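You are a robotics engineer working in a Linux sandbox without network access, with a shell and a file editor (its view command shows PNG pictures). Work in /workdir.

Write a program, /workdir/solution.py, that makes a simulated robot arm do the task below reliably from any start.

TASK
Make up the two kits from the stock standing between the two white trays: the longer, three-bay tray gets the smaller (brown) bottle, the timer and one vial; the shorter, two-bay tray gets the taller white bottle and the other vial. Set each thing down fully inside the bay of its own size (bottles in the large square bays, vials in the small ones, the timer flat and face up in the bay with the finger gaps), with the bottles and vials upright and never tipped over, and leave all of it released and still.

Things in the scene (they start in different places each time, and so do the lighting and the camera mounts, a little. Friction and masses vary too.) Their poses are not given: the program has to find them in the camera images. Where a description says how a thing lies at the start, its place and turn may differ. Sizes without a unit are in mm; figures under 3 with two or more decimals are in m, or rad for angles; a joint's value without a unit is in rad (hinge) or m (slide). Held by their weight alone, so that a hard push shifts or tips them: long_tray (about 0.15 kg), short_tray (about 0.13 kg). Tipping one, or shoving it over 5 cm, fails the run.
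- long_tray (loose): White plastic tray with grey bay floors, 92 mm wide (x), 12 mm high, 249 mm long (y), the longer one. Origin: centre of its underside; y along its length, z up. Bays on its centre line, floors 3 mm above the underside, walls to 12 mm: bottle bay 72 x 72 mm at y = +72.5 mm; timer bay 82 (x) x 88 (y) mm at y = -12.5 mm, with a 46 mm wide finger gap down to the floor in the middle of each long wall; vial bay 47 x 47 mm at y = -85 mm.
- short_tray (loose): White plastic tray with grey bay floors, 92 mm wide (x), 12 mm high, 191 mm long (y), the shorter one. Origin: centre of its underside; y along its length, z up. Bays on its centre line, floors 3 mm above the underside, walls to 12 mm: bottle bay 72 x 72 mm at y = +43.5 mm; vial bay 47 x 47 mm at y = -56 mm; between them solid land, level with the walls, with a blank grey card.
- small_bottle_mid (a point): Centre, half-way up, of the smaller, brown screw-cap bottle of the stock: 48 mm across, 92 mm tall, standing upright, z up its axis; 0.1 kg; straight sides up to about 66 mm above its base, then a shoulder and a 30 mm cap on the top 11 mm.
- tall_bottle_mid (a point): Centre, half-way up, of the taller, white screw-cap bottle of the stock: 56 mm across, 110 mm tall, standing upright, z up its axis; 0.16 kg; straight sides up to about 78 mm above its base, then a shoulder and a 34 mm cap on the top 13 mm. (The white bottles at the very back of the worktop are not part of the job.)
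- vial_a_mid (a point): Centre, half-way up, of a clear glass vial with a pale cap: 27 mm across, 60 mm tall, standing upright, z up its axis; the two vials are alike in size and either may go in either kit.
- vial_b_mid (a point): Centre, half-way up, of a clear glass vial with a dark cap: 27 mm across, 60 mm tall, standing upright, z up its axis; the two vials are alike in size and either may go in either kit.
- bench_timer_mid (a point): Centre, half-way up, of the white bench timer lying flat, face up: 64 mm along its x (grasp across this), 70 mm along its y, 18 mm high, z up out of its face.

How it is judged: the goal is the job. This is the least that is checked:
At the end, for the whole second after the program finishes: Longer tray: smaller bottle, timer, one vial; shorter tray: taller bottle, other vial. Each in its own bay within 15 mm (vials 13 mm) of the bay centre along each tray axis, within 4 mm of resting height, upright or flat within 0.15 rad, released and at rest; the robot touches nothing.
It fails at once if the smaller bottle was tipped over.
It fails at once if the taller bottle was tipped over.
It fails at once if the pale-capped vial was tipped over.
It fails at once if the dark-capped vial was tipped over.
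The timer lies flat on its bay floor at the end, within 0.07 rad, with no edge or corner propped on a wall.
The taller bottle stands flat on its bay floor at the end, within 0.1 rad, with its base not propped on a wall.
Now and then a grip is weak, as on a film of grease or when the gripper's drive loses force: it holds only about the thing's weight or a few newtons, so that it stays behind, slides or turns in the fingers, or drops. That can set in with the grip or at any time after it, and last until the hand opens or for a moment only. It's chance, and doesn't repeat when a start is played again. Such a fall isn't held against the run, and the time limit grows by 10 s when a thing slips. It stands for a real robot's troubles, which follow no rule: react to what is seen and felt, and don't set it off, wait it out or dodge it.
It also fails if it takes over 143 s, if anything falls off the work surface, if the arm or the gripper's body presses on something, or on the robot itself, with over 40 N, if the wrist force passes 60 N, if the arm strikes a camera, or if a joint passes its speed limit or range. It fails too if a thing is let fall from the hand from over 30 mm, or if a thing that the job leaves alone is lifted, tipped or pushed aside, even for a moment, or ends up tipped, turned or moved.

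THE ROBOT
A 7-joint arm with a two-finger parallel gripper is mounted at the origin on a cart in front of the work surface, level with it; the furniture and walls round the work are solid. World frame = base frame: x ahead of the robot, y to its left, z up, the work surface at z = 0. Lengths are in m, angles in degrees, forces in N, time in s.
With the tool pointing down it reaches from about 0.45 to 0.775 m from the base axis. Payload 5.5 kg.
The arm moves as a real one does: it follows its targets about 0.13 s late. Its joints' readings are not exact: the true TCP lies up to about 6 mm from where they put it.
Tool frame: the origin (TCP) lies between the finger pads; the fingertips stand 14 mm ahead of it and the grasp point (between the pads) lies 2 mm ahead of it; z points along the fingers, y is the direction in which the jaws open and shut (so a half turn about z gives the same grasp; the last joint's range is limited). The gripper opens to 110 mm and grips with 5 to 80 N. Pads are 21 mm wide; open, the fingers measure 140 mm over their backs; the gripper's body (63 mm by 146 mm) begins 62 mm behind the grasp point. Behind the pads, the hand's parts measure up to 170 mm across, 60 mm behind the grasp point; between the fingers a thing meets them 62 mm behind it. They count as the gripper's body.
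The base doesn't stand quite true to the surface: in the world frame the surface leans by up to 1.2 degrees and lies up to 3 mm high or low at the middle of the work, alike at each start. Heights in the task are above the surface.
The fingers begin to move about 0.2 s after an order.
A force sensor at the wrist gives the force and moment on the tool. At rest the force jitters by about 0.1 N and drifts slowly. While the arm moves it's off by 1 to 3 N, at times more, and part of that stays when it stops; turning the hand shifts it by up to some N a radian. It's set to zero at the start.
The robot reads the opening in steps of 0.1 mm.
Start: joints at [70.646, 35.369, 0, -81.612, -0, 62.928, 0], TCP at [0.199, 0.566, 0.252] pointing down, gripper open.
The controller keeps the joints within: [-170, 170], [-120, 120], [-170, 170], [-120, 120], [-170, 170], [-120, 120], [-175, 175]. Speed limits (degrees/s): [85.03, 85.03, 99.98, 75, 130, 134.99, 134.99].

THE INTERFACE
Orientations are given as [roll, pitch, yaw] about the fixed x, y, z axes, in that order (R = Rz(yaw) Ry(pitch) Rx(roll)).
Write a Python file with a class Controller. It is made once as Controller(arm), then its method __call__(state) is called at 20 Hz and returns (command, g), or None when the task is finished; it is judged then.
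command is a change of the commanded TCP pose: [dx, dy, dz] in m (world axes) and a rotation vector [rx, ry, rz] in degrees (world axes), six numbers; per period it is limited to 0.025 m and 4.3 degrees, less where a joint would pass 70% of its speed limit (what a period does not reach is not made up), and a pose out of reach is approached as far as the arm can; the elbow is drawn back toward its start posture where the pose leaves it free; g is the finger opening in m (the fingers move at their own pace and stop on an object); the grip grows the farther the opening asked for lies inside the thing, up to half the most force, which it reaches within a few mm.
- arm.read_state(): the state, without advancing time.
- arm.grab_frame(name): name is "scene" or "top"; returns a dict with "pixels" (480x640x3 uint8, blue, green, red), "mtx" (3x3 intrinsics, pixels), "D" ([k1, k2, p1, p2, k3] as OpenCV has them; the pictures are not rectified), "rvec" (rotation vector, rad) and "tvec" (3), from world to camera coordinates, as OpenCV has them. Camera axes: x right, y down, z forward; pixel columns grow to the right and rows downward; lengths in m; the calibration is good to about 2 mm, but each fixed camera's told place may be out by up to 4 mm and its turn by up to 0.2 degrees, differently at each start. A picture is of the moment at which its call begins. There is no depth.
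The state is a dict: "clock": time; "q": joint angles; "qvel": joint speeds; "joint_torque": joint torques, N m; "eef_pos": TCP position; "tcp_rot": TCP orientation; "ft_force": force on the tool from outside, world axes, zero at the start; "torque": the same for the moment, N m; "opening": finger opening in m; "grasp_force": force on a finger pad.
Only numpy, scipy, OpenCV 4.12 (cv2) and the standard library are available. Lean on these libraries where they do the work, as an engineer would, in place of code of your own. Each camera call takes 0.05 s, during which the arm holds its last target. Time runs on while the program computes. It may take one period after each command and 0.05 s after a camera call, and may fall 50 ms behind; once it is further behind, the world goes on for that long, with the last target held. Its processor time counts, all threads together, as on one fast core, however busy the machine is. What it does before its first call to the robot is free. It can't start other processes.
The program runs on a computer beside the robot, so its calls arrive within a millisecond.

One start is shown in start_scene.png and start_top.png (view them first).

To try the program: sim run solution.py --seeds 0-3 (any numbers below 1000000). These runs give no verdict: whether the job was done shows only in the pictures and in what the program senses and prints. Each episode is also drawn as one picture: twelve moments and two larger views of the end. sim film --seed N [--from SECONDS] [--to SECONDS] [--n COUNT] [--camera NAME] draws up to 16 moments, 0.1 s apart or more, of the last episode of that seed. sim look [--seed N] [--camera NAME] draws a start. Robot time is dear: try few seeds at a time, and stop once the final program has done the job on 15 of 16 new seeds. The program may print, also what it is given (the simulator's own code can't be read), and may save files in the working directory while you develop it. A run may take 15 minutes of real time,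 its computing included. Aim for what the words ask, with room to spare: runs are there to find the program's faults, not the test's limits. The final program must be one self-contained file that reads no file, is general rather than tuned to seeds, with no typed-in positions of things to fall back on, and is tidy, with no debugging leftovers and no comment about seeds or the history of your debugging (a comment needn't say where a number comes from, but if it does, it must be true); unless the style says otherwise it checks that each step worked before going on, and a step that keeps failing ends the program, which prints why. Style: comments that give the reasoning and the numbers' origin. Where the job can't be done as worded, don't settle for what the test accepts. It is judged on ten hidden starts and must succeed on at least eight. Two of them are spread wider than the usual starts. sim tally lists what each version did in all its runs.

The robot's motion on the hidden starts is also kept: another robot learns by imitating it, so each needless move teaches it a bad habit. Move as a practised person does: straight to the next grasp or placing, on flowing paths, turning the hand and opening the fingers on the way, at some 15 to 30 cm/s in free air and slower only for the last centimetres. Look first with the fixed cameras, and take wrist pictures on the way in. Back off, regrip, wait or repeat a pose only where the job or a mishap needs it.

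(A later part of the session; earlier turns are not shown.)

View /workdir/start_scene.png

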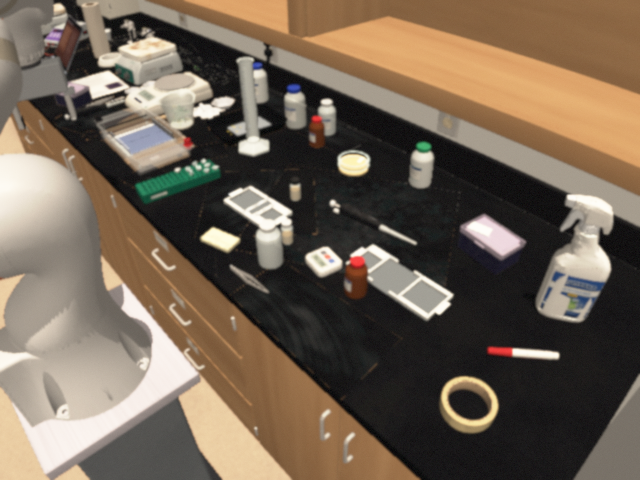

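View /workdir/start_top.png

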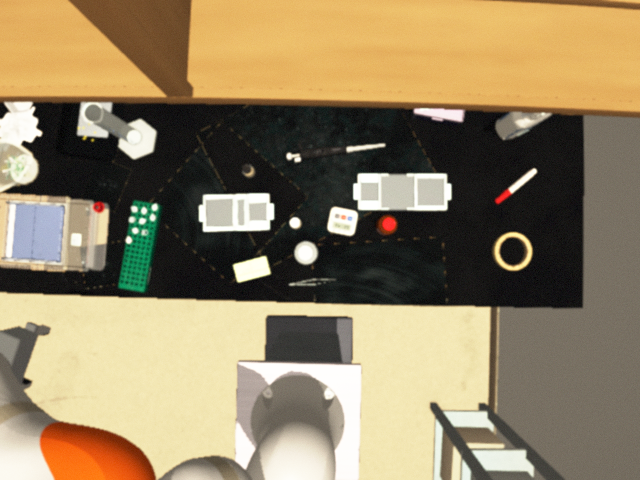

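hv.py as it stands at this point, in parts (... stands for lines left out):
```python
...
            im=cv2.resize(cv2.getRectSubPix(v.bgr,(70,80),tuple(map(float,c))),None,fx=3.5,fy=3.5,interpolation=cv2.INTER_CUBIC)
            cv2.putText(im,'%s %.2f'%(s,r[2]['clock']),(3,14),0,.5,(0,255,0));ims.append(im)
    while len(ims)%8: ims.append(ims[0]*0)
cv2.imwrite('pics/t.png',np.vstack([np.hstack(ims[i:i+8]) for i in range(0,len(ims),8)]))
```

```bash
cd /workdir; cat > lk.py <<'E'
from p1 import *
from rd import load
import sys
ims=[]
for spec in sys.argv[1:]:
    s,t,name=spec.split(':');F=[r for r in load(s) if r[0]=='frame' and abs(r[2]['clock']-float(t))<.7][-2:]
    for r in F:
        v=View(r[1],r[3]);xy=[v_[0] for k,v_ in r[5].items() if k.startswith(name)][0];c=v.project(np.r_[xy,.03])
        im=cv2.resize(cv2.getRectSubPix(v.bgr,(111,91),tuple(map(float,c))),None,fx=4,fy=4,interpolation=cv2.INTER_CUBIC);cv2.putText(im,spec,(3,14),0,.5,(0,255,0));ims.append(im)
while len(ims)%4: ims.append(ims[0]*0)
cv2.imwrite('pics/t.png',np.vstack([np.hstack(ims[i:i+4]) for i in range(0,len(ims),4)]))
E
python3 lk.py 101:51:dark 101:32.9:pale 104:9.8:dark 104:23.6:white 139:9.3:timer 139:32:white 139:21.2:dark 139:54.1:brown
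```

View /workdir/pics/t.png

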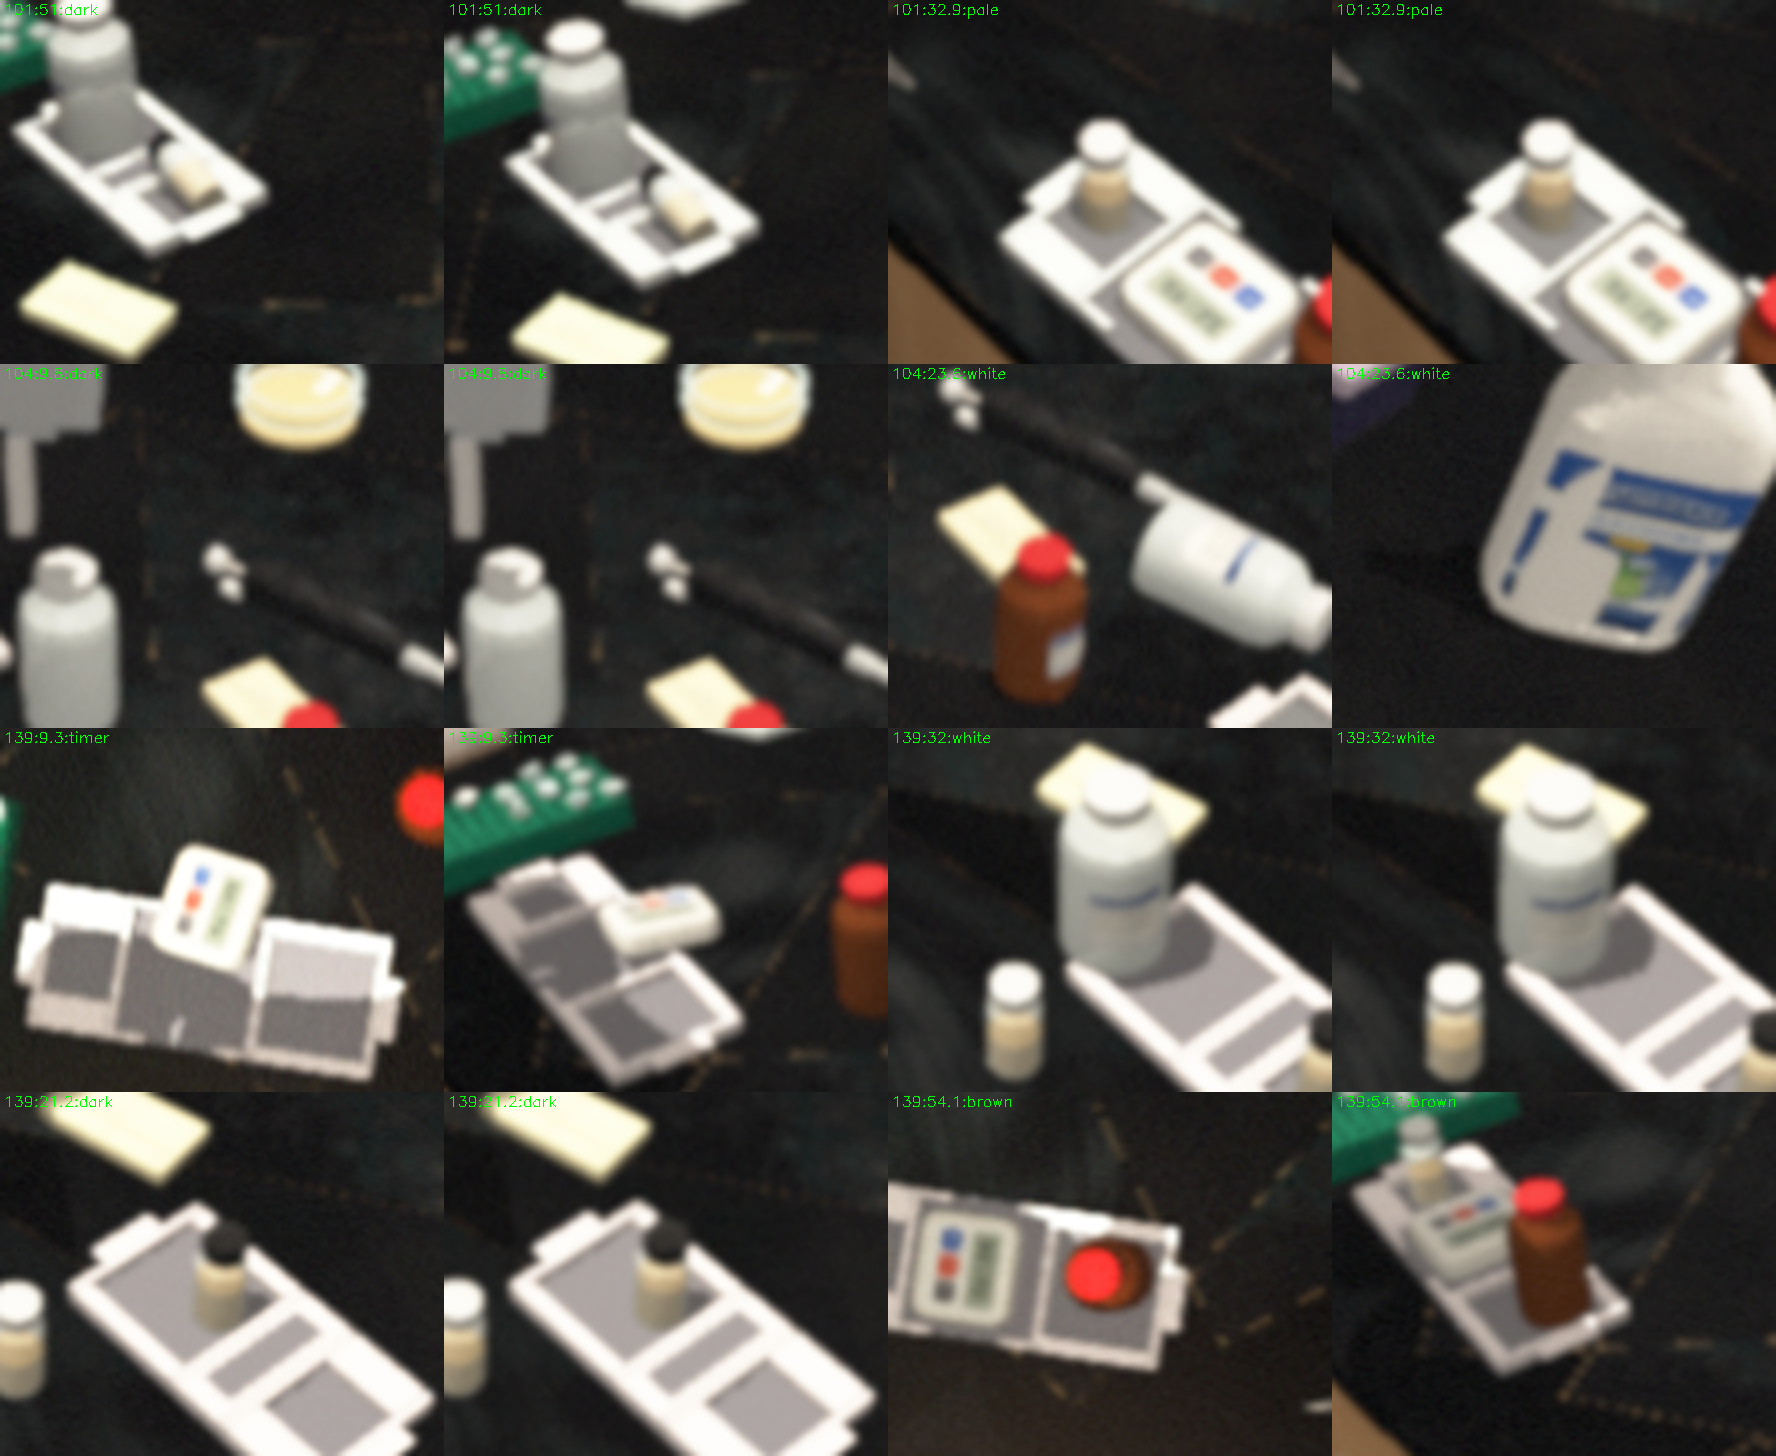

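```bash
cd /workdir; python3 - <<'E'
import re
s=open('p3.py').read()
a=s.index('    def relocate');b=s.index('    # ---- the steps of the job')
s=s[:a]+'''    def relocate(self, item, views):
        """Search round the place where the item was let go, then the whole bench. Upright things fit
        from 0.55 on a tray and about 0.9 on the bench; lying ones and look-alikes less."""
        self.search_near(item, views, 0.06, 3 * MM, np.arange(-40, 41, 8))
        if self.search_near(item, views, 9 * MM, 1 * MM, np.arange(-6, 7, 2)) < 0.52:
            known = [p for b in self.trays + self.items if b is not item for p in b.placed_parts()]
            self.search_bench(item, views, known + self.robot_in(views[0]))
            if self.search_near(item, views, 9 * MM, 1 * MM, np.arange(-6, 7, 2)) < 0.75:
                return False
        self.estimator.place(item, 3 * MM)
        if item.z == 0:
            self.measure(item, views, top_reach=2)
        return True

'''+s[b:]
s=s.replace('''            print(f"The {item.name} was felt to stand in its bay but cannot be made out there.")
''','''            self.unseen.append(item.name)  # the touch may be right, so the rest is still worth doing
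''').replace('''                if not self.doubtful:
                    print("Both kits are made up.")
                    return
                continue
''','''                if self.doubtful:
                    continue
                if self.unseen:
                    raise Failure(f"set down, but not to be seen upright in the bay: {', '.join(self.unseen)}")
                print("Both kits are made up.")
                return
''').replace('''        self.doubtful = None                                                # an item''','''        self.unseen = []                                                    # felt there, but looked for in vain
        self.doubtful = None                                                # an item''')
s=s.replace("pictures = [route.up_time - 0.05,","pictures = [route.up_time,")
s=s.replace("  # a vial that lands at up to 0.25 m/s stays upright","  # slow enough for a dropped flask to mostly land upright")
s=s.replace("""Arm and bench are stiff, some 70 N/mm. A grip eased to about 10 N lets the thing slide
            # instead, which keeps a set-down under 30 N. Ordered now, that takes hold on the way down.""","""Arm and bench are stiff, tens of N per mm. A grip eased to about 10 N lets the thing slide
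            # instead, which limits a set-down to some 30 N. Ordered now, it takes hold on the way down.""")
s=s.replace('''        for item.yaw in item.yaw + np.radians([0] if item.round else turns):
''','''        for yaw in item.yaw + np.radians([0] if item.round else turns):
            item.yaw = yaw
''').replace('''        for colours, item.xy, item.yaw in (guess_flask if item.round else guess_timer)(item, views, known):
            item.z = 0.0
''','''        for colours, xy, yaw in (guess_flask if item.round else guess_timer)(item, views, known):
            item.xy, item.z, item.yaw = xy, 0.0, yaw
''')
s=s.replace("""        x_axis = self.R[:, 0]
        self.pose = np.r_[self.p, np.arctan2(-x_axis[1], -x_axis[0]), 0.0]  # where""","""        self.pose = np.r_[self.p, tool_yaw(self.R), 0.0]                    # where""").replace("yaw = np.arctan2(-view.tool[0, 1], view.tool[1, 1])","yaw = tool_yaw(view.tool)")
s=s.replace('''"""Yield the time along a route after setting self.order, the command for that period. The
        goal and the TCP error follow the estimate as the pictures taken on the way improve it."""''','''"""Yield (time along the route, pose) for each period, calling look() at the times in `pictures`.
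        The goal and the TCP error follow the estimate as those pictures improve it, and the clock
        slows where a step would be too large for the arm."""''')
s=s.replace("        self.note('score', item.name, score)\n","")
open('p3.py','w').write(s)

s=open('p2.py').read()
s=s.replace('''def top_points''','''def tool_yaw(R):
    return np.arctan2(-R[0, 1], R[1, 1])


def top_points''')
s=s.replace('''        for self.lead in [*np.arange(rise_first * self.up_time, self.up_time, PERIOD), self.up_time]:
''','''        for lead in [*np.arange(rise_first * self.up_time, self.up_time, PERIOD), self.up_time]:
            self.lead = lead
''').replace('''        for self.overlap in [*np.arange(longest, 0, -1.5 * PERIOD), 0.0]:
            self.down_time = max(quickest, self.overlap + 0.25)
''','''        for overlap in [*np.arange(longest, 0, -1.5 * PERIOD), 0.0]:
            self.overlap, self.down_time = overlap, max(quickest, overlap + 0.25)
''')
open('p2.py','w').write(s)

s=open('p1.py').read()
s='''"""Make up two kits: move two bottles, two vials and a timer into the bays of two trays.

1. One picture from each fixed camera finds the trays and the stock. Outlines are fitted to a fraction
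   of a pixel, and a Kalman filter ties the two cameras together.
2. A search picks the order, the vial for each tray, and for each thing a hand yaw and tilt that clear
   its neighbours and the shelf over the back of the bench.
3. On the way, the scene camera sights the hand, which takes out most of the arm's own position error:
   the bays leave only 8 to 10 mm a side.
4. Things are carried low, set down by touch, and then checked in a picture. When a grip weakens the
   thing is put down and gripped afresh; when it falls it is looked for again.
"""
'''+s
s=s.replace('''# Everything is planned in the bench frame, whose z = 0 is the work surface.
''','''# Everything is planned in the bench frame, whose z = 0 is the work surface. Its lean and height are
# alike at each start; they were estimated by touching it, and predict set-downs to within 2 mm.
''').replace("SHELF_FRONT, SHELF_UNDERSIDE = 0.717, 0.364\n","SHELF_FRONT, SHELF_UNDERSIDE = 0.717, 0.364  # triangulated from the two cameras\n").replace("(-0.56, 0.52)\n","(-0.56, 0.52)  # the bench in reach, as far as the top camera sees it\n")
s=s.replace("def make_bodies():\n",'''def make_bodies():
    """Sizes are the task sheet's; the vials' caps and the timer's corners are read off pictures."""
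''').replace('''class Tray(Body):
''','''class Tray(Body):
    """`bays` gives each bay's place along y and its size in x and y. The length includes a 12 mm tab
    at each end."""

''').replace('''class Item(Body):
''','''class Item(Body):
    """A thing of the stock: a round flask (bottle or vial) or the timer."""

''').replace('''    """One picture and its camera, referred to the bench frame."""
''','''    """One picture and its camera, referred to the bench frame."""

    q = tcp = tool = opening = None  # the arm's readings at that moment
    first = None                     # the same camera's first picture
    on_tray = None                   # in a first picture, the mask of the empty trays
''')
s=s.replace("Spots that tell an upright or face-up item from anything else: (point, colour test).","Spots that tell an upright or face-up item from anything else, as (point, colour test): the top\n    of a cap, or the timer's red and blue buttons where pictures show them.")
s=s.replace('''    def tcp_error(self, q, p):''','''    def tcp_error(self, q, p):''')
open('p1.py','w').write(s)
E
cat > build.py <<'E'
import re
s=''.join(open(f'p{i}.py').read() for i in (1,2,3))
s=s.replace("    def note(self, *a):\n        pass\n\n","")
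s=''.join(l for l in s.splitlines(True) if 'self.note(' not in l and 'self.fit = fit' not in l and 'find_trays.pairs' not in l)
open('solution.py','w').write(s)
E
python3 build.py; python3 -m pyflakes solution.py 2>&1 | head; awk 'length>120{print FNR": "length}' solution.py; wc -l solution.py; sed -n '/^class Failure/,$p' solution.py | head -c 29000
```

```bash
cd /workdir; sed -n '/^    # ---- looking/,$p' solution.py
```

```text
682: 124
731: 122
1153: 124
1243: 124
1399: 121
1433 solution.py
class Failure(Exception):
    """The job cannot go on."""


# ---------------------------------------------------------------- clearances
# A pose is [x, y, z, yaw, tilt] of the TCP. At yaw 0 the jaws open along y. Tilt is about the jaw
# axis, so the pads stay upright and an upright thing stays upright; positive tilt leans the wrist
# toward the hand's -x.
TOOL_DOWN = np.diag([-1.0, 1.0, -1.0])


def tool_rotation(pose):
    return Rotation.from_euler("ZY", [pose[3], -pose[4]]).as_matrix() @ TOOL_DOWN


def tool_yaw(R):
    return np.arctan2(-R[0, 1], R[1, 1])


def top_points(body, xy=None, z=None, yaw=None):
    """Points over a body's upper surfaces. Everything reaches in from above, so these suffice."""
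    if isinstance(body, Tray):
        x, y = np.meshgrid(np.linspace(-1, 1, 11) * body.half[0], np.linspace(-1, 1, 25) * body.half[1])
        points = np.c_[x.ravel(), y.ravel()]
        rims = [points, [[s, t * (body.half[1] + 0.012)] for s in (-0.02, 0, 0.02) for t in (-1, 1)]]
        edge = np.linspace(-0.5, 0.5, 7)
        for at, wide, long in body.bays.values():
            rims += [[[s * wide, at + e * long], [e * wide, at + s * long]] for s in (-0.5, 0.5) for e in edge]
        points = np.vstack(rims)
        for bay, (at, wide, long) in body.bays.items():
            points = points[~within(points - [0, at], np.array([wide, long]) / 2 - 1e-5)]
            if bay == "timer":
                points = points[np.abs(points[:, 1] - at) > 0.0229]
        points = np.c_[points, np.full(len(points), body.height)]
    elif body.round:
        r, cap, top = body.width / 2 / MM, body.cap / 2 / MM, body.height / MM
        points = np.vstack([lathe((r, body.shoulder / MM + 8))[::1 if r > 20 else 2], lathe((cap, top))[::2]])
    else:
        x, y = np.meshgrid(np.linspace(-32, 32, 7), np.linspace(-35, 35, 7))
        points = MM * np.c_[x.ravel(), y.ravel(), np.full(x.size, 18)]
    xy, z, yaw = (body.xy, body.z, body.yaw) if xy is None else (xy, z, yaw)
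    return points @ rot_z(yaw).T + [*xy, z]


def support_height(item, trays):
    """What an item at its place rests on: the bench, a bay floor, or (leaning) a tray's wall."""
    for tray in trays:
        if cdist([item.xy], top_points(tray)[:, :2]).min() < item.width / 2 - 3 * MM:
            return tray.height - 2 * MM
        if within((item.xy - tray.xy) @ rot_z(tray.yaw)[:2, :2], tray.half):
            return FLOOR
    return 0.0


def clearance(poses, opening, points, load=None):
    """Distance from the hand at each pose (rows) to each point (columns), with two more columns for
    the shelf and the arm's reach. `load` is (item, TCP height over its base, its yaw in the hand)."""
    x, y, z, yaw, tilt = (c[:, None] for c in np.atleast_2d(poses).astype(np.float32).T)
    half = np.reshape(opening, (-1, 1)).astype(np.float32) / 2
    px, py, pz = points.astype(np.float32).T
    dx, dy, dz = px - x, py - y, pz - z
    u, v = dx * np.cos(yaw) + dy * np.sin(yaw), dy * np.cos(yaw) - dx * np.sin(yaw)
    wide, back = np.abs(u * np.cos(tilt) + dz * np.sin(tilt)), dz * np.cos(tilt) - u * np.sin(tilt)
    across = np.abs(v)
    beyond = lambda *gaps: np.sqrt(sum(np.maximum(g, 0) ** 2 for g in gaps))
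    # Fingers and housing, with the task sheet's sizes.
    d = np.minimum(beyond(wide - 0.012, np.abs(across - half - 0.0075) - 0.0075, -0.014 - back),
                   beyond(wide - 0.0315, across - np.maximum(0.073, half + 0.030), 0.058 - back))
    if load:
        item, grip, turn = load
        if item.round:
            d = np.minimum(d, beyond(np.hypot(u, v) - item.width / 2, -grip - dz))
        else:
            a, b = u * np.cos(turn) + v * np.sin(turn), v * np.cos(turn) - u * np.sin(turn)
            d = np.minimum(d, beyond(np.abs(a) - 0.032, np.abs(b) - 0.035, -grip - dz))
    lean_x, lean_y = -np.sin(tilt) * np.cos(yaw), -np.sin(tilt) * np.sin(yaw)
    # The wrist meets the shelf like a ball of 70 mm radius, 0.29 m behind the TCP (found by touch).
    shelf = beyond(SHELF_FRONT - x - 0.29 * lean_x, SHELF_UNDERSIDE - z - 0.29 * np.cos(tilt)) - 0.070
    # With the elbow at its 120 degree limit the wrist, 0.269 m behind the TCP, is 0.41 m from the shoulder.
    span = np.sqrt((x + 0.269 * lean_x) ** 2 + (y + 0.269 * lean_y) ** 2 + (z + 0.269 * np.cos(tilt) - 0.36) ** 2)
    return np.hstack([d, shelf, np.minimum(span - 0.41, 0.80 - span)])


def find_clutter(top, bodies):
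    """Points on whatever else lies about. One view gives no heights: 22 mm covers the flat things
    among the stock, 70 mm the racks and boxes beyond the trays."""
    grid = bench_grid(3 * MM, 0.01)
    known = top.mask([p for b in bodies for p in b.placed_parts()], 3)
    lit = sample(np.maximum(top.colours["pale"], top.colours["red"]) * (1 - known), top.project(grid)) > 0.5
    lit &= grid[..., 0] > SEARCH_X[0] + 0.015  # nearer than that, the floor can show past the bench's edge
    lit = cv2.morphologyEx(lit.astype(np.uint8), cv2.MORPH_OPEN, np.ones((2, 2), np.uint8))
    # A pipette's black handle does not show: where a thin light rod points at something within
    # 160 mm, count the stretch between as taken, 24 mm wide. (A grid cell is 3 mm.)
    cells = cv2.findNonZero(lit)
    for blob in cv2.findContours(lit, cv2.RETR_EXTERNAL, cv2.CHAIN_APPROX_NONE)[0]:
        centre, size, _ = cv2.minAreaRect(blob)
        if max(size) > 25 and min(size) < 7:
            axis = cv2.fitLine(blob, cv2.DIST_L2, 0, 0.01, 0.01)[:2, 0]
            along, aside = ((cells[:, 0] - centre) @ np.array([axis, [-axis[1], axis[0]]]).T).T
            along = along[(np.abs(aside) < 4) & (np.abs(along) < max(size) / 2 + 53)]
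            if np.ptp(along) > max(size) + 20:
                cv2.line(lit, *(np.round(centre + s * axis).astype(int).tolist() for s in (along.min(), along.max())), 1, 6)
    lit = cv2.dilate(lit, np.ones((3, 3), np.uint8))
    points = grid[::3, ::3][lit[::3, ::3] > 0]
    ys = np.concatenate([p[:, 1] for b in bodies for p in b.placed_parts()])
    points[:, 2] = np.where((points[:, 1] < ys.min()) | (points[:, 1] > ys.max()), 0.07, 0.022)
    return points


# ---------------------------------------------------------------- which thing next, and how to hold it
FLOOR = 3 * MM        # bay floors above the bench
CARRY = 30 * MM       # a carried thing clears trays and timer, yet has little way to fall
ROOM = 12 * MM        # clearance beyond which more is no better
RELEASE_GAP = 7 * MM  # each finger backs off this far to let go
# Flasks are held on their straight sides just above the middle: they hang stably, and can slide a
# long way before they leave the pads. On the timer the fingertips stay 5 mm above the bench.
GRIP_HEIGHT = {"brown bottle": 0.050, "white bottle": 0.062, "pale vial": 0.034, "dark vial": 0.034, "timer": 0.019}
TILTS = np.radians([0, 9, -9, 17, -17, 25, -25, 33, -33])
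LAST_JOINT = np.radians(155)  # the last joint reads about bearing - yaw, and ends at 175 degrees

# pick, place: poses; width: across the grasp; gap: from each open finger to the item; turn: the
# item's yaw in the hand; drop: how far above the floor it is let go.
Plan = namedtuple("Plan", "cost item tray pick place width gap turn drop")


def crowding(gap):
    """Price of a clearance, in seconds of motion that would be worth spending to avoid it."""
    return np.maximum((ROOM - gap) / (4 * MM), 0) ** 2 + 1000 * (gap < 1.5 * MM)


class Transfer:
    """All the ways of taking one item to one tray, with their clearance to each possible obstacle."""

    def __init__(self, item, tray, obstacles, camera):
        self.item, self.tray, self.goal = item, tray, tray.bay_centre(item.bay)
        if item.round:
            pick_yaws, place_yaws = np.radians(np.arange(0, 180, 15)), np.radians(np.arange(0, 360, 15))
            self.widths = np.full(len(pick_yaws), item.width)
        else:
            # Across its 64 mm side, or failing that its 70 mm side, which also fits the 82 mm bay.
            pick_yaws, place_yaws = item.yaw + np.radians([90, 0]), tray.yaw + np.radians([90, 270, 0, 180])
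            self.widths = np.array([item.width, 0.070])
        self.pick = self.poses(item.xy, item.z, pick_yaws)
        self.place = self.poses(self.goal, FLOOR, place_yaws)
        if not item.round:
            # Fingers that are not in the finger gaps stop on the walls, and the timer falls the last
            # 4 mm. Their small clearance makes this a last resort, for a tray far under the shelf.
            self.place[2:, :, 2] += 7 * MM
        self.gaps = MM * np.array([12, 7])
        self.pick_room = [self.rooms(self.pick, self.widths + 2 * g, obstacles) for g in self.gaps]
        self.place_room = self.rooms(self.place, np.full(len(place_yaws), self.widths.max() + 2 * RELEASE_GAP), obstacles)
        self.turns = wrap(place_yaws - pick_yaws[:, None])
        # Jaws across the scene camera's line of sight leave the thing visible between them, and jaws
        # across the tray suit every bay.
        sight = np.arctan2(*(item.xy - camera[:2])[::-1])
        habit = 0.3 * np.sin(pick_yaws - sight) ** 2 + 0.15 * np.cos(pick_yaws) ** 2 + 3 * (self.widths > item.width)
        self.base = (habit[:, None] + 0.4 * self.turns ** 2)[..., None] + 5 * TILTS ** 2 + 0.3 * (TILTS != 0)
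        self.in_the_way = {key: self.blocks(points) for key, points in obstacles.items() if key}

    def poses(self, xy, z, yaws):
        # A tilted fingertip's corner hangs lower.
        rise = lambda tilt: max(0.0105 * abs(np.sin(tilt)) + 0.014 * (np.cos(tilt) - 1), 0)
        return np.array([[[*xy, z + GRIP_HEIGHT[self.item.name] + rise(t), yaw, t] for t in TILTS] for yaw in yaws])

    def rooms(self, poses, openings, obstacles):
        flat, openings = poses.reshape(-1, 5), np.repeat(openings, len(TILTS))
        rooms = {}
        for key, points in obstacles.items():
            near = points[np.linalg.norm(points[:, :2] - flat[0, :2], axis=1) < 0.13]
            room = clearance(flat, openings, near).min(1)
            if key is None:
                # The shelf and the reach must also allow for the way in and out, above the thing.
                for z in (0.09, 0.15):
                    above = flat * [1, 1, 0, 1, 1] + [0, 0, z, 0, 0]
                    room = np.minimum(room, clearance(above, openings, near[:0]).min(1) - 3 * MM)
            rooms[key] = room.reshape(poses.shape[:2])
        return rooms

    def blocks(self, points):
        """Whether these points force the carry into a detour."""
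        line = np.linspace(self.item.xy, self.goal, 25)
        tall = points[points[:, 2] > CARRY]
        return len(tall) > 0 and cdist(line, tall[:, :2]).min() < self.item.width / 2 + 0.03

    def best(self, present):
        """The cheapest way, given the keys of the obstacles that are there at the time."""
        least = lambda rooms: np.min([rooms[k] for k in (None, *present)], axis=0)
        pick = np.array([crowding(least(r)) + crowding(g) for r, g in zip(self.pick_room, self.gaps)])
        cost = self.base + pick[:, :, None] + crowding(least(self.place_room))
        g, i, j, t = np.unravel_index(cost.argmin(), cost.shape)
        place = self.place[j, t].copy()
        place[3] = self.pick[i, t, 3] + self.turns[i, j]
        detours = sum(self.in_the_way[key] * (1.8 if key[1] is None else 3.5) for key in present)
        total = cost.min() + np.linalg.norm(self.goal - self.item.xy) / 0.2 + detours
        return Plan(total, self.item, self.tray, self.pick[i, t].copy(), place, self.widths[i], self.gaps[g],
                    self.item.yaw - self.pick[i, t, 3], place[2] - self.place[0, t, 2])


def plan_job(todo, fixed, hand_xy, camera):
    """The order, vial assignment and grasps of least cost. `todo` maps each item to its possible trays."""
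    obstacles = {None: fixed}
    for item, trays in todo.items():
        obstacles[item, None] = top_points(item)
        for tray in trays:
            obstacles[item, tray] = top_points(item, tray.bay_centre(item.bay), FLOOR, tray.yaw)
    transfers = [Transfer(item, tray, {k: v for k, v in obstacles.items() if not k or k[0] is not item}, camera)
                 for item, trays in todo.items() for tray in trays]

    @functools.cache
    def options(done):
        left = [item for item in todo if all(item is not d for d, _ in done)]
        return [(t, t.best([*done, *((item, None) for item in left if item is not t.item)])) for t in transfers
                if t.item in left and all((d.bay, tray) != (t.item.bay, t.tray) for d, tray in done)]

    @functools.cache
    def rest(done, at):
        best = (np.inf if len(done) < len(todo) else 0.0, [])
        for transfer, plan in options(done):
            cost, later = rest(done | {(plan.item, plan.tray)}, tuple(transfer.goal))
            cost += plan.cost + np.linalg.norm(plan.item.xy - at) / 0.25
            if cost < best[0]:
                best = (cost, [plan, *later])
        return best

    return rest(frozenset(), tuple(hand_xy))[1]


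def nearest_half_turn(plan, yaw):
    """Of the equal grasps half a turn apart, the nearest that keeps the last joint in range."""
    choices = []
    for k in range(-4, 5):
        pick, place = (p * [1, 1, 1, 1, (-1) ** k] + [0, 0, 0, k * np.pi, 0] for p in (plan.pick, plan.place))
        wound = max(abs(np.arctan2(p[1], p[0]) - p[3]) for p in (pick, place))
        cost = abs(pick[3] - yaw) + 100 * max(wound - LAST_JOINT, 0)
        choices.append((cost, plan._replace(pick=pick, place=place, turn=plan.turn - k * np.pi)))
    return min(choices, key=lambda c: c[0])[1]


# ---------------------------------------------------------------- paths
PERIOD = 0.05


def ramp_time(distance, speed, accel):
    return distance / speed + speed / accel if distance > speed ** 2 / accel else 2 * np.sqrt(distance / accel)


def ease(t, duration, blend):
    """0 to 1 over `duration`: the speed rises and falls in half cosines that last `blend`."""
    duration = max(duration, 1e-3)
    blend = min(blend, duration / 2)
    t = np.clip(t, 0, duration)
    rising = lambda s: np.where(s < blend, s / 2 - blend / (2 * np.pi) * np.sin(np.pi * s / blend), s - blend / 2)
    return np.where(t < duration / 2, rising(t), duration - blend - rising(duration - t)) / (duration - blend)


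class Route:
    """Rise, cross and descend as three overlapping strokes: the lowest, straightest and most rounded
    that keeps its distance from everything."""

    def __init__(self, start, goal, openings, points, load=None, lowest=0.0, speed=0.28, straight_up=False):
        self.start, self.goal, self.openings, self.load, self.speed = start, goal, openings, load, speed
        self.points = points[cdist(points[:, :2], np.linspace(start[:2], goal[:2], 10)).min(1) < 0.22]
        # Whatever is close at either end anyway may stay nearly that close.
        ends = clearance([start, goal], openings, self.points, load).min(0)
        raised = np.array([start, goal]) * [1, 1, 0, 1, 1] + [0, 0, 0.09, 0, 0]
        ends[-2:] = np.minimum(ends[-2:], clearance(raised, openings, self.points[:0]).min(0))
        self.need = np.minimum(ends - 1.5 * MM, 8 * MM if load else 14 * MM)
        lowest = max(lowest, start[2], goal[2])
        if not self.find_crossing(lowest):
            self.need = np.minimum(self.need, 4 * MM)
            if not self.find_crossing(lowest):
                raise Failure(f"no clear way to {np.round(goal[:3], 3)}")
        # A load is mostly up, its grip proven, before it moves sideways.
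        self.find_timing(1.0 if straight_up else 0.6 if load else 0.0)

    def curve(self, bends):
        """A cubic from start to goal whose inner control points are pushed sideways."""
        a, b = self.start[:2], self.goal[:2]
        side = np.array([a[1] - b[1], b[0] - a[0]]) / max(np.linalg.norm(b - a), 1e-6)
        u = np.linspace(0, 1, 40)[:, None]
        xy = a + (b - a) * u + 3 * u * (1 - u) * ((1 - u) * bends[0] + u * bends[1]) * side
        return xy, np.r_[0, np.cumsum(np.linalg.norm(np.diff(xy, axis=0), axis=1) + 1e-9)]

    def crossing(self, s, z):
        xy, arc = self.track
        angles = self.start[3:] + np.outer(s, self.goal[3:] - self.start[3:])
        return np.c_[np.interp(s * arc[-1], arc, xy[:, 0]), np.interp(s * arc[-1], arc, xy[:, 1]), z + 0 * s, angles]

    def free(self, poses, opening):
        near = np.append(self.points[:, 2] > poses[:, 2].min() - (0.08 if self.load else 0.035), [True, True])
        return np.all(clearance(poses, opening, self.points[near[:-2]], self.load) >= self.need[near])

    def find_crossing(self, lowest):
        # Height costs an empty hand only time; with a load it is how far the thing could fall.
        price = 7.0 if self.load else 1.0
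        bends = (-0.22, -0.12, -0.05, 0, 0.05, 0.12, 0.22)
        tracks = [self.curve((a, b)) for a in bends for b in bends if self.load or a * b >= 0]
        tries = [(track[1][-1] + price * rise, rise, k) for k, track in enumerate(tracks)
                 for rise in np.arange(0, 0.14, 0.013)]
        s = np.linspace(0, 1, 25)
        for _, rise, k in sorted(tries):
            self.track, self.height = tracks[k], lowest + rise
            poses = self.crossing(s, self.height)
            if self.free(poses, self.openings[0]) and (self.load or self.free(poses, self.openings[1])):
                return True
        return False

    def find_timing(self, rise_first):
        """Start across as early, and start down as early, as the clearances allow."""
        turn = np.abs(self.goal[3:] - self.start[3:]).sum()
        self.cross_time = max(ramp_time(self.track[1][-1], self.speed, 0.55), ramp_time(turn, 1.1, 2.5))
        self.up_time = ramp_time(self.height - self.start[2], 0.25, 0.7)
        quickest = self.down_time = ramp_time(self.height - self.goal[2], 0.22, 0.3 if self.load else 0.6)
        self.overlap = 0.0
        for lead in [*np.arange(rise_first * self.up_time, self.up_time, PERIOD), self.up_time]:
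            self.lead = lead
            if self.free_between(0, self.up_time):
                break
        end = self.lead + self.cross_time
        # An empty hand may sink all along the way; a load stays at its carrying height. Either way
        # the last quarter second is straight down.
        longest = min(quickest - 0.25 if self.load else 1.8, end - self.up_time, self.cross_time)
        for overlap in [*np.arange(longest, 0, -1.5 * PERIOD), 0.0]:
            self.overlap, self.down_time = overlap, max(quickest, overlap + 0.25)
            if self.free_between(end - self.overlap, end):
                break

    def free_between(self, t0, t1):
        t = np.linspace(t0, t1, 3 + int((t1 - t0) / 0.04))
        return self.free(self.poses(t), self.opening(t))

    @property
    def descent_start(self):
        return self.lead + self.cross_time - self.overlap

    @property
    def duration(self):
        return max(self.descent_start + self.down_time, self.lead + self.cross_time, self.up_time)

    def progress(self, t):
        return ease(t - self.lead, self.cross_time, 0.5)

    def poses(self, t):
        t = np.atleast_1d(t)
        z = (self.start[2] + (self.height - self.start[2]) * ease(t, self.up_time, 0.35)
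             + (self.goal[2] - self.height) * ease(t - self.descent_start, self.down_time, 0.6))
        return self.crossing(self.progress(t), z)

    def opening(self, t):
        """The fingers change over once the hand is up."""
        return np.where(t < self.up_time, *self.openings)


# ---------------------------------------------------------------- the job
# A sound grip reads 40 N on a pad. Weak grips show as less, with friction as low as 0.04, so below
# these forces (some 30 times the weight) a thing is not trusted to stay.
FIRM = 36
SAFE_PAD_FORCE = {"brown bottle": 30, "white bottle": FIRM, "pale vial": 10, "dark vial": 10, "timer": 20}
HOVER = 2.5 * MM  # a set-down slows to a creep this far above the expected floor
CREEP = 0.014     # m/s
MAX_TRIES = 5     # grips per item


class Held:
    """An item in the hand, by the arm's readings at the moment of the grip."""

    def __init__(self, plan, q, p, yaw, opening):
        self.plan, self.q, self.p, self.yaw = plan, q, p, yaw
        self.firm = opening  # the opening under full force
        self.slid = False
        self.height = plan.pick[2] - plan.item.z
        self.load = plan.item, self.height, plan.turn

    def tcp_offset(self, estimator, yaw):
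        """From the item's base to the TCP with the hand at this yaw, by the latest estimates."""
        return rot_z(yaw - self.yaw) @ (self.p + estimator.tcp_error(self.q, self.p) - self.plan.item.origin())

    def parts(self, estimator, view):
        yaw = tool_yaw(view.tool)
        base = view.tcp + estimator.tcp_error(view.q, view.tcp) - self.tcp_offset(estimator, yaw)
        return [part @ rot_z(yaw + self.plan.turn).T + base for part in self.plan.item.parts]


class Controller:
    """The job is written as generators that yield one (command, opening) per control period."""

    # Share of each of the last steps that the arm has still to make (fitted to recorded moves).
    LAG = np.array([0.97, 0.72, 0.37, 0.16, 0.08, 0.03, 0.03])
    JOINT_SPEED = np.radians([85, 85, 100, 75, 130, 135, 135])

    def __init__(self, arm):
        self.arm = arm
        self.trays, self.items = make_bodies()
        self.estimator = Estimator(self.trays + self.items)
        self.read(arm.read_state())
        self.pose = np.r_[self.p, tool_yaw(self.R), 0.0]                    # where the true TCP is wanted
        self.target_p, self.target_R = self.p, self.R                       # the arm's own target
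        self.bias = np.zeros(3)                                             # TCP error now allowed for
        self.steps = deque([np.zeros(6)] * len(self.LAG), len(self.LAG))
        self.step_time = self.now
        self.g = min(self.state["opening"], 0.11)
        self.first = {}                                                     # each camera's first picture
        self.placed = {}                                                    # item: tray
        self.unconfirmed = set()                                            # placed, not yet seen there
        self.felt = set()                                                   # felt to stand on the bay floor
        self.unseen = []                                                    # felt there, but looked for in vain
        self.doubtful = None                                                # an item to look for
        self.tries = Counter()
        self.program = self.job()

    def __call__(self, state):
        self.read(state)
        try:
            return next(self.program, None)
        except Failure as failure:
            print(f"Stopped: {failure}")
            return None

    def read(self, state):
        self.state, self.now, self.q = state, state["clock"], np.asarray(state["q"])
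        self.p = BENCH_R.T @ (np.asarray(state["eef_pos"]) - BENCH_T)
        self.R = BENCH_R.T @ Rotation.from_euler("xyz", state["tcp_rot"], degrees=True).as_matrix()
        self.force = np.asarray(state["ft_force"])

    # ---- moving

    def step_to(self, pose):
        p, R = pose[:3] - self.bias, tool_rotation(pose)
        return np.r_[p - self.target_p, cv2.Rodrigues(R @ self.target_R.T)[0].ravel()]

    def overload(self, step):
        """A step as a share of what one period allows; the arm would drop anything beyond 1."""
        joints = np.linalg.pinv(jacobian(self.q, self.p).T) @ step
        return max(np.abs(joints / self.JOINT_SPEED).max() / (0.66 * PERIOD),
                   np.linalg.norm(step[:3]) / 0.0245, np.linalg.norm(step[3:]) / np.radians(4.2))

    def command(self, pose):
        for _ in range(min(round((self.now - self.step_time) / PERIOD) - 1, len(self.LAG))):
            self.steps.appendleft(np.zeros(6))
        # The arm's target cannot be read, only summed up. Should the arm be far from where its lag
        # explains, part of a step was dropped, and the sum is put right.
        pending = self.LAG @ np.array(self.steps)
        lost_p = self.p + pending[:3] - self.target_p
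        lost_R = cv2.Rodrigues(self.R @ self.target_R.T)[0].ravel() + pending[3:]
        setting_down = 0.3 < self.state["grasp_force"] < FIRM  # contact also holds the arm back
        if np.linalg.norm(lost_p) > (2 * MM if setting_down else 0.4 * MM + 0.12 * np.abs(self.steps)[:, :3].max()):
            self.target_p = self.target_p + 0.3 * lost_p
        if np.linalg.norm(lost_R) > np.radians(0.7):
            self.target_R = cv2.Rodrigues(0.3 * lost_R)[0] @ self.target_R
        step = self.step_to(pose)
        step /= max(self.overload(step), 1)
        self.pose, self.step_time = pose, self.now
        self.target_p, self.target_R = self.target_p + step[:3], cv2.Rodrigues(step[3:])[0] @ self.target_R
        self.steps.appendleft(step)
        return np.r_[BENCH_R @ step[:3], np.degrees(BENCH_R @ step[3:])], float(self.g)

    def hold(self, seconds):
        for _ in range(round(seconds / PERIOD)):
            yield self.command(self.pose)

    def halt(self, share=0.0, rise=0.0):
        """Pull the target back toward the arm, leaving it `share` of the way it still had to go."""
        here = self.p + self.bias
        return self.command(np.r_[here + share * (self.pose[:3] - here) + rise * UP, self.pose[3:]])

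    def obstacles(self, without=None):
        return np.vstack([self.clutter] + [top_points(b) for b in self.trays + self.items if b is not without])

    def follow(self, route, goal_now, pictures, look):
        """Yield (time along the route, pose) for each period, calling look() at the times in `pictures`.
        The goal and the TCP error follow the estimate as those pictures improve it, and the clock
        slows where a step would be too large for the arm."""
        self.read(self.arm.read_state())  # planning may have taken time
        t, shift, pictures = 0.0, np.zeros(3), deque(pictures)
        while True:
            pause = 0
            if pictures and t >= pictures[0]:
                pictures.popleft()
                look()
                pause += 1
            # A picture costs a period; the steps on either side of it make that up.
            pause += bool(pictures) and t + 1.01 * PERIOD * (1 + 0.5 * pause) >= pictures[0]
            dt = PERIOD * (1 + 0.5 * pause)
            if t > route.lead:
                shift += 0.25 * (goal_now() - route.goal[:3] - shift)
                self.bias += 0.25 * (self.estimator.tcp_error(self.q, self.p) - self.bias)
            at = lambda s: route.poses(s)[0] + np.r_[shift * route.progress(s), 0, 0]
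            t += dt / max(self.overload(self.step_to(at(t + dt))), 1)
            yield t, at(t)

    def travel(self, route, pictures=(), goal_now=None, early=0.0):
        """Move the empty hand, ending `early` seconds before the route does or when a picture raises a
        doubt. Returns the poses that remain."""
        path = self.follow(route, goal_now or (lambda: route.goal[:3]), pictures, self.look_in_passing)
        doubt = self.doubtful
        for t, pose in path:
            if self.doubtful is not doubt:
                yield self.halt(share=1.0)
                break
            self.g = route.opening(t)
            yield self.command(pose)
            if t >= route.duration - early:
                break
        return (pose for _, pose in path)

    # ---- looking

    def picture(self, name):
        self.read(self.arm.read_state())
        view = self.estimator.sync(View(name, self.arm.grab_frame(name)))
        view.first = self.first.setdefault(name, view)
        view.q, view.tcp, view.tool, view.opening = self.q, self.p, self.R, self.state["opening"]
        self.read(self.arm.read_state())
        return view

    def hand_in(self, view):
        tcp = view.tcp + self.estimator.tcp_error(view.q, view.tcp)
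        return [part @ view.tool.T + tcp for part in hand_parts(view.opening)]

    def robot_in(self, view):
        return self.hand_in(view) + arm_parts(view.q)

    def in_front(self, view, body):
        distance = lambda b: np.linalg.norm(b.origin() + b.height / 2 * UP - view.centre)
        return [p for item in self.items if item is not body and item.xy is not None
                and (isinstance(body, Tray) or distance(item) < distance(body)) for p in item.placed_parts()]

    def measure(self, body, views, top_reach=3, scene_reach=2):
        """Refine a body's place: the top view on its own first, then both views into the filter."""
        top, scene = views
        hiders = lambda view: self.in_front(view, body) + self.robot_in(view)
        for reach in (top_reach, 1):
            self.estimator.place(body)
            seen = self.estimator.see_body(top, body, hiders(top), reach)
        self.estimator.see_body(scene, body, hiders(scene), scene_reach)
        self.estimator.sync(top)
        return seen

    de
```

```text
    # ---- looking

    def picture(self, name):
        self.read(self.arm.read_state())
        view = self.estimator.sync(View(name, self.arm.grab_frame(name)))
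        view.first = self.first.setdefault(name, view)
        view.q, view.tcp, view.tool, view.opening = self.q, self.p, self.R, self.state["opening"]
        self.read(self.arm.read_state())
        return view

    def hand_in(self, view):
        tcp = view.tcp + self.estimator.tcp_error(view.q, view.tcp)
        return [part @ view.tool.T + tcp for part in hand_parts(view.opening)]

    def robot_in(self, view):
        return self.hand_in(view) + arm_parts(view.q)

    def in_front(self, view, body):
        distance = lambda b: np.linalg.norm(b.origin() + b.height / 2 * UP - view.centre)
        return [p for item in self.items if item is not body and item.xy is not None
                and (isinstance(body, Tray) or distance(item) < distance(body)) for p in item.placed_parts()]

    def measure(self, body, views, top_reach=3, scene_reach=2):
        """Refine a body's place: the top view on its own first, then both views into the filter."""
        top, scene = views
        hiders = lambda view: self.in_front(view, body) + self.robot_in(view)
        for reach in (top_reach, 1):
            self.estimator.place(body)
            seen = self.estimator.see_body(top, body, hiders(top), reach)
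        self.estimator.see_body(scene, body, hiders(scene), scene_reach)
        self.estimator.sync(top)
        return seen

    def survey(self):
        """Find everything, large things first: each one found explains pixels that could mislead the
        search for the next, and the trays line the two cameras up with each other."""
        views = self.picture("top"), self.picture("scene")
        if find_trays(self.trays, views[0]) < 0.35:
            raise Failure("cannot find both trays")
        for tray in self.trays:
            orient_tray(tray, views)
            self.estimator.place(tray)
        for tray in self.trays:
            # The cameras' stated errors allow their pictures to disagree by some 7 pixels.
            if not self.measure(tray, views, scene_reach=7):
                raise Failure(f"cannot measure the {tray.name}")
        known = [part for tray in self.trays for part in tray.placed_parts()]
        for view in views:
            view.on_tray = view.mask(known, 2)
        for item in self.items:
            if self.search_bench(item, views, known) < 0.15:
                raise Failure(f"cannot find the {item.name}")
            self.estimator.place(item)
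            known += item.placed_parts()
        for item in self.items:
            self.measure(item, views)
        self.clutter = find_clutter(views[0], self.trays + self.items)

    def look_in_passing(self):
        view = self.picture("scene")
        self.estimator.see_hand(view)
        self.confirm(view)

    def confirm(self, view):
        """Check on the things set down so far. Filled bays score 0.4 to 0.9, empty ones mostly under
        0.2; in between, or if the view is blocked, the question stays open."""
        for item in [item for item in self.items if item in self.unconfirmed]:
            score = likeness(view, item, square_of_offsets(6 * MM, 2 * MM), self.in_front(view, item) + self.robot_in(view))
            if score is not None and score.max() > 0.38:
                self.unconfirmed.remove(item)
            elif score is not None and score.max() < 0.2:
                self.doubtful = item

    def search_near(self, item, views, reach, step, turns):
        """Move the item to where it best fits both pictures near its present place; returns the fit."""
        offsets = square_of_offsets(reach, step)
        for other in self.items:
            if other is not item and other.xy is not None:
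                offsets = offsets[np.linalg.norm(item.xy + offsets[:, :2] - other.xy, axis=1) > 0.025]
        if len(offsets) == 0:
            return 0.0
        best = (0.0, item.xy, item.yaw)
        for yaw in item.yaw + np.radians([0] if item.round else turns):
            item.yaw = yaw
            scores = [likeness(v, item, offsets, self.in_front(v, item) + self.robot_in(v)) for v in views]
            scores = [s for s in scores if s is not None]
            if scores:
                score = np.prod(scores, axis=0) ** (1 / len(scores))
                if score.max() > best[0]:
                    best = (score.max(), item.xy + offsets[score.argmax(), :2], item.yaw)
        fit, item.xy, item.yaw = best
        item.z = support_height(item, self.trays)
        return fit

    def search_bench(self, item, views, known):
        """Move the item to the best place on the whole bench; returns its score. Colours propose places
        and outlines, which glare and shadow change less, decide between them."""
        ranked = []
        for colours, xy, yaw in (guess_flask if item.round else guess_timer)(item, views, known):
            item.xy, item.z, item.yaw = xy, 0.0, yaw
            ranked.append((colours * self.search_near(item, views, 3 * MM, 1.5 * MM, [0]), item.xy, item.yaw))
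        score, item.xy, item.yaw = max(ranked, key=lambda r: r[0])
        item.z = 0.0
        return score

    def look_again(self):
        """Swing the arm out of both cameras' way and find the doubtful item, and the trays it may have
        knocked. The scene camera stands to the right, so the arm goes left."""
        item = self.doubtful
        bearing = np.arctan2(item.xy[1], item.xy[0]) + np.radians(35)
        yaw = np.clip(self.pose[3], bearing - LAST_JOINT, bearing + LAST_JOINT)
        aside = np.array([0.47 * np.cos(bearing), 0.47 * np.sin(bearing), 0.17, yaw, 0.0])
        # The item's place is uncertain, so the hand leaves straight up.
        yield from self.travel(Route(self.pose, aside, (self.g, self.g), self.obstacles(), straight_up=True))
        yield from self.hold(0.1)
        views = top, _ = self.picture("top"), self.picture("scene")
        for tray in self.trays:
            parts = tray.placed_parts()
            if len(top.outline(parts, self.robot_in(top))[0]) > 0.75 * len(top.outline(parts)[0]):
                self.measure(tray, views, top_reach=8)
        for other, tray in self.placed.items():
            other.xy = tray.bay_centre(other.bay)
            self.estimator.place(other, 3 * MM)
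        expected = item.xy, item.z, item.yaw
        found = self.relocate(item, views)
        if not found and item not in self.felt:
            raise Failure(f"the {item.name} is nowhere to be seen upright")
        if found:
            self.placed.pop(item, None)
            for tray in self.homes(item):
                if tray.holds(item):
                    self.placed[item] = tray
        else:
            self.unseen.append(item.name)  # the touch may be right, so the rest is still worth doing
            item.xy, item.z, item.yaw = expected
            self.estimator.place(item, 3 * MM)
        self.unconfirmed.discard(item)
        self.doubtful = None

    def relocate(self, item, views):
        """Search round the place where the item was let go, then the whole bench. Upright things fit
        from 0.55 on a tray and about 0.9 on the bench; lying ones and look-alikes less."""
        self.search_near(item, views, 0.06, 3 * MM, np.arange(-40, 41, 8))
        if self.search_near(item, views, 9 * MM, 1 * MM, np.arange(-6, 7, 2)) < 0.52:
            known = [p for b in self.trays + self.items if b is not item for p in b.placed_parts()]
            self.search_bench(item, views, known + self.robot_in(views[0]))
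            if self.search_near(item, views, 9 * MM, 1 * MM, np.arange(-6, 7, 2)) < 0.75:
                return False
        self.estimator.place(item, 3 * MM)
        if item.z == 0:
            self.measure(item, views, top_reach=2)
        return True

    # ---- the steps of the job

    def homes(self, item):
        long_tray, short_tray = self.trays
        trays = {"brown bottle": [long_tray], "timer": [long_tray], "white bottle": [short_tray]}.get(item.name, self.trays)
        return [t for t in trays if all((other.bay, at) != (item.bay, t) for other, at in self.placed.items())]

    def plan(self):
        todo = {item: self.homes(item) for item in self.items if item not in self.placed}
        fixed = np.vstack([self.clutter] + [top_points(b) for b in self.trays + list(self.placed)])
        return plan_job(todo, fixed, self.pose[:2], self.first["scene"].centre)

    def approach(self, plan):
        """Go to the grasp. One picture checks the last set-down as the hand leaves it; later ones line
        the hand up with the cameras. The fingers answer 0.2 s late, so the grip takes over early."""
        opening = plan.width + 2 * plan.gap
        if clearance(plan.pick, opening, self.obstacles(without=plan.item)).min() < 1 * MM:
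            raise Failure(f"no room for the hand at the {plan.item.name}")
        route = Route(self.pose, plan.pick, (self.g, opening), self.obstacles())
        last = route.duration - 0.65
        pictures = [min(route.up_time + 0.1, last - 0.3), last] if self.placed else [last - 0.9, last - 0.45, last]
        return (yield from self.travel(route, pictures, lambda: np.r_[plan.item.xy, plan.pick[2]], early=0.15))

    def grip(self, plan, arrival):
        """Close at 5 cm/s a finger, gently enough to centre a vial, while the arm makes its last
        millimetres. Returns whether something of the right width is between the pads."""
        shut, pressing = plan.width - 6 * MM, 0
        for _ in range(round(1.1 / PERIOD)):
            pressing += self.state["grasp_force"] > 0.3
            if self.g <= shut and (self.state["grasp_force"] > FIRM or pressing > 3):
                break
            self.g = max(self.g - 5 * MM, shut)
            pose = next(arrival, self.pose)
            yield self.command(pose if self.state["opening"] > plan.width + 3 * MM else self.pose)
        return abs(self.state["opening"] - plan.width) < 4 * MM

    def release(self, plan):
        self.g = plan.width + 2 * RELEASE_GAP
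        for _ in range(round(1.0 / PERIOD)):
            if self.state["opening"] > plan.width + 2 * MM:
                return
            yield self.command(self.pose)
        raise Failure("the fingers do not open")

    def bring(self, held, base_now, yaw, lowest, watch):
        """Take the held item until its base stands at base_now(). Returns how that ended: "seated",
        "unfelt" (down, but no floor felt), "early" (met something too high), "slipping" or "gone"."""
        item = held.plan.item
        goal_now = lambda: base_now() + held.tcp_offset(self.estimator, yaw) + HOVER * UP
        route = Route(self.pose, np.r_[goal_now(), yaw, self.pose[4]], (held.plan.width,) * 2, self.obstacles(item),
                      held.load, lowest, speed=0.22)  # slow enough for a dropped flask to mostly land upright

        def look():
            view = self.picture("scene")
            self.estimator.see_hand(view)
            others = [p for other in self.items if other is not item for p in other.placed_parts()]
            held.slid = has_slid(view, held.parts(self.estimator, view), self.hand_in(view)[1:3] + others)

        # One picture as the lift ends, one in time to correct the aim.
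        pictures = [route.up_time, max(route.descent_start - 0.2, route.up_time + 0.2)] if watch else []
        rest, eased = self.force[2], False
        for t, pose in self.follow(route, goal_now, pictures, look):
            pad = self.state["grasp_force"]
            height = self.p[2] + self.bias[2] - route.goal[2] + HOVER
            if pad < 0.3:
                yield self.halt(share=0.4)
                return "gone"
            if watch and not eased and (pad < SAFE_PAD_FORCE[item.name] or held.slid):
                yield self.halt(share=0.4 if t > route.lead + 0.2 else 0.0)
                return "slipping"
            if pad > FIRM:
                held.firm = self.state["opening"]
            # Arm and bench are stiff, tens of N per mm. A grip eased to about 10 N lets the thing slide
            # instead, which limits a set-down to some 30 N. Ordered now, it takes hold on the way down.
            if not eased and t + 0.25 > route.descent_start and (
                    not watch or route.poses(t + 0.2)[0, 2] < route.goal[2] + 0.021):
                self.g, eased = held.firm + 0.15 * MM, True
            if t < route.descent_start:
                rest += 0.2 * (self.force[2] - rest)
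            elif self.force[2] - rest > (3.5 if height < 6 * MM else 6.0):
                yield self.halt(rise=0.4 * MM)
                return "seated" if height < 4.5 * MM else "early"
            # A weak grip cannot press hard enough for the floor to be felt; nor may the creep go on
            # until the fingertips, 5 mm above the timer's underside, meet it.
            if t > route.descent_start and height < (-0.5 * MM if pad < 5 else -2.5 * MM):
                yield self.halt()
                return "unfelt"
            yield self.command(pose - [0, 0, CREEP * max(t - route.duration + 0.15, 0), 0, 0])

    def landing_spot(self, held, xy):
        """The nearest piece of bare bench with room for the item and the opening fingers."""
        spots = xy + square_of_offsets(0.1, 0.01)[:, :2]
        spots = spots[np.argsort(np.linalg.norm(spots - xy, axis=1))]
        for tray in self.trays:
            spots = spots[~within((spots - tray.xy) @ rot_z(tray.yaw)[:2, :2], tray.half)]
        spots = spots[spots[:, 0] > SEARCH_X[0] + 0.04]
        points = self.obstacles(held.plan.item)
        points = points[np.linalg.norm(points[:, :2] - xy, axis=1) < 0.22]
        poses = np.c_[spots, np.tile([held.height, *self.pose[3:]], (len(spots), 1))]
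        room = clearance(poses, held.plan.width + 2 * RELEASE_GAP, points, held.load).min(1)
        return spots[np.argmax(np.minimum(room, 6 * MM))]

    def carry(self, held):
        """Take the item to its bay and let go. If the grip weakens, or the item meets something above
        the floor, put it down on the nearest safe spot instead. Returns whether it went to the bay,
        and how the set-down ended."""
        plan, item = held.plan, held.plan.item
        bay = lambda: np.r_[plan.tray.bay_centre(item.bay), FLOOR + plan.drop]
        here = lambda: self.pose[:2] - held.tcp_offset(self.estimator, self.pose[3])[:2]
        outcome = yield from self.bring(held, bay, plan.place[3], CARRY + held.height, watch=True)
        to_bay = outcome != "gone"
        if outcome in ("slipping", "early"):
            print(f"The {item.name} {'is slipping' if outcome == 'slipping' else 'stands too high'}: putting it down.")
            just_lifted = np.linalg.norm(here() - item.xy) < 3 * MM
            spot = item.origin() if just_lifted else np.r_[self.landing_spot(held, here()), 0.0]
            to_bay = outcome == "slipping" and not just_lifted and (
                np.linalg.norm(bay()[:2] - here()) < np.linalg.norm(spot[:2] - here()) + 0.02)
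            base, yaw = (bay, plan.place[3]) if to_bay else (lambda: spot, self.pose[3])
            lowest = self.pose[2] + (0.02 if outcome == "early" else 0.0)
            outcome = yield from self.bring(held, base, yaw, lowest, watch=False)
        yield from self.release(plan)
        item.xy, item.yaw = here(), self.pose[3] + plan.turn
        item.z = support_height(item, self.trays)
        self.estimator.place(item, 3 * MM)
        return to_bay, outcome

    def stands_between_fingers(self, item):
        """Whether the scene camera shows the item upright where it has just been let go."""
        view = self.picture("scene")
        score = likeness(view, item, square_of_offsets(2 * MM, 1 * MM),
                         self.in_front(view, item) + self.hand_in(view)[1:3], least_visible=0.3)
        return score is not None and score.max() > 0.5

    def transfer(self, plan, arrival):
        """Grip, carry and set down one item. After a weak grip it is gripped afresh where it was put
        down, unless it has to be looked for first."""
        item = plan.item
        self.felt.discard(item)
        while True:
            self.tries[item] += 1
            if self.tries[item] > MAX_TRIES:
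                raise Failure(f"the {item.name} could not be placed in {MAX_TRIES} tries")
            caught = yield from self.grip(plan, arrival)
            if caught and self.state["grasp_force"] > FIRM:
                held = Held(plan, self.q, self.p, self.pose[3], self.state["opening"])
                to_bay, outcome = yield from self.carry(held)
                if outcome in ("seated", "unfelt") and plan.tray.holds(item):
                    self.placed[item] = plan.tray
                    self.unconfirmed.add(item)
                    if outcome == "seated":
                        self.felt.add(item)
                    return
                caught = not to_bay and outcome != "gone" and self.stands_between_fingers(item)
                plan = plan._replace(pick=np.r_[self.pose[:2], item.z + held.height, self.pose[3:]])
            else:
                print(f"No firm grip on the {item.name}: opening again.")
                yield from self.release(plan)
            if not caught:
                self.doubtful = item
                return
            arrival = yield from self.travel(Route(self.pose, plan.pick, (self.g, self.g), self.obstacles()), early=0.15)

    def withdraw(self):
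        """Lift the fingertips 40 mm clear of what is under them, and take a last look."""
        points = self.obstacles()
        under = points[np.linalg.norm(points[:, :2] - self.pose[:2], axis=1) < 0.04, 2]
        goal = np.r_[self.pose[:2], max(under.max(initial=0) + 0.054, self.pose[2]), self.pose[3:]]
        yield from self.travel(Route(self.pose, goal, (self.g, self.g), points))
        yield from self.hold(0.1)
        for name in ("scene", "top"):
            if self.unconfirmed:
                self.confirm(self.picture(name))
        # What was neither felt nor seen in its bay is worth moving the arm for.
        self.doubtful = self.doubtful or next((i for i in self.items if i in self.unconfirmed - self.felt), None)

    def job(self):
        self.survey()
        plans = []
        while True:
            if self.doubtful:
                yield from self.look_again()
                plans = []
            if len(self.placed) == len(self.items):
                yield from self.withdraw()
                if self.doubtful:
                    continue
                if self.unseen:
                    raise Failure(f"set down, but not to be seen upright in the bay: {', '.join(self.unseen)}")
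                print("Both kits are made up.")
                return
            plans = plans or self.plan()
            plan = nearest_half_turn(plans.pop(0), self.pose[3])
            arrival = yield from self.approach(plan)
            if not self.doubtful:
                yield from self.transfer(plan, arrival)
```

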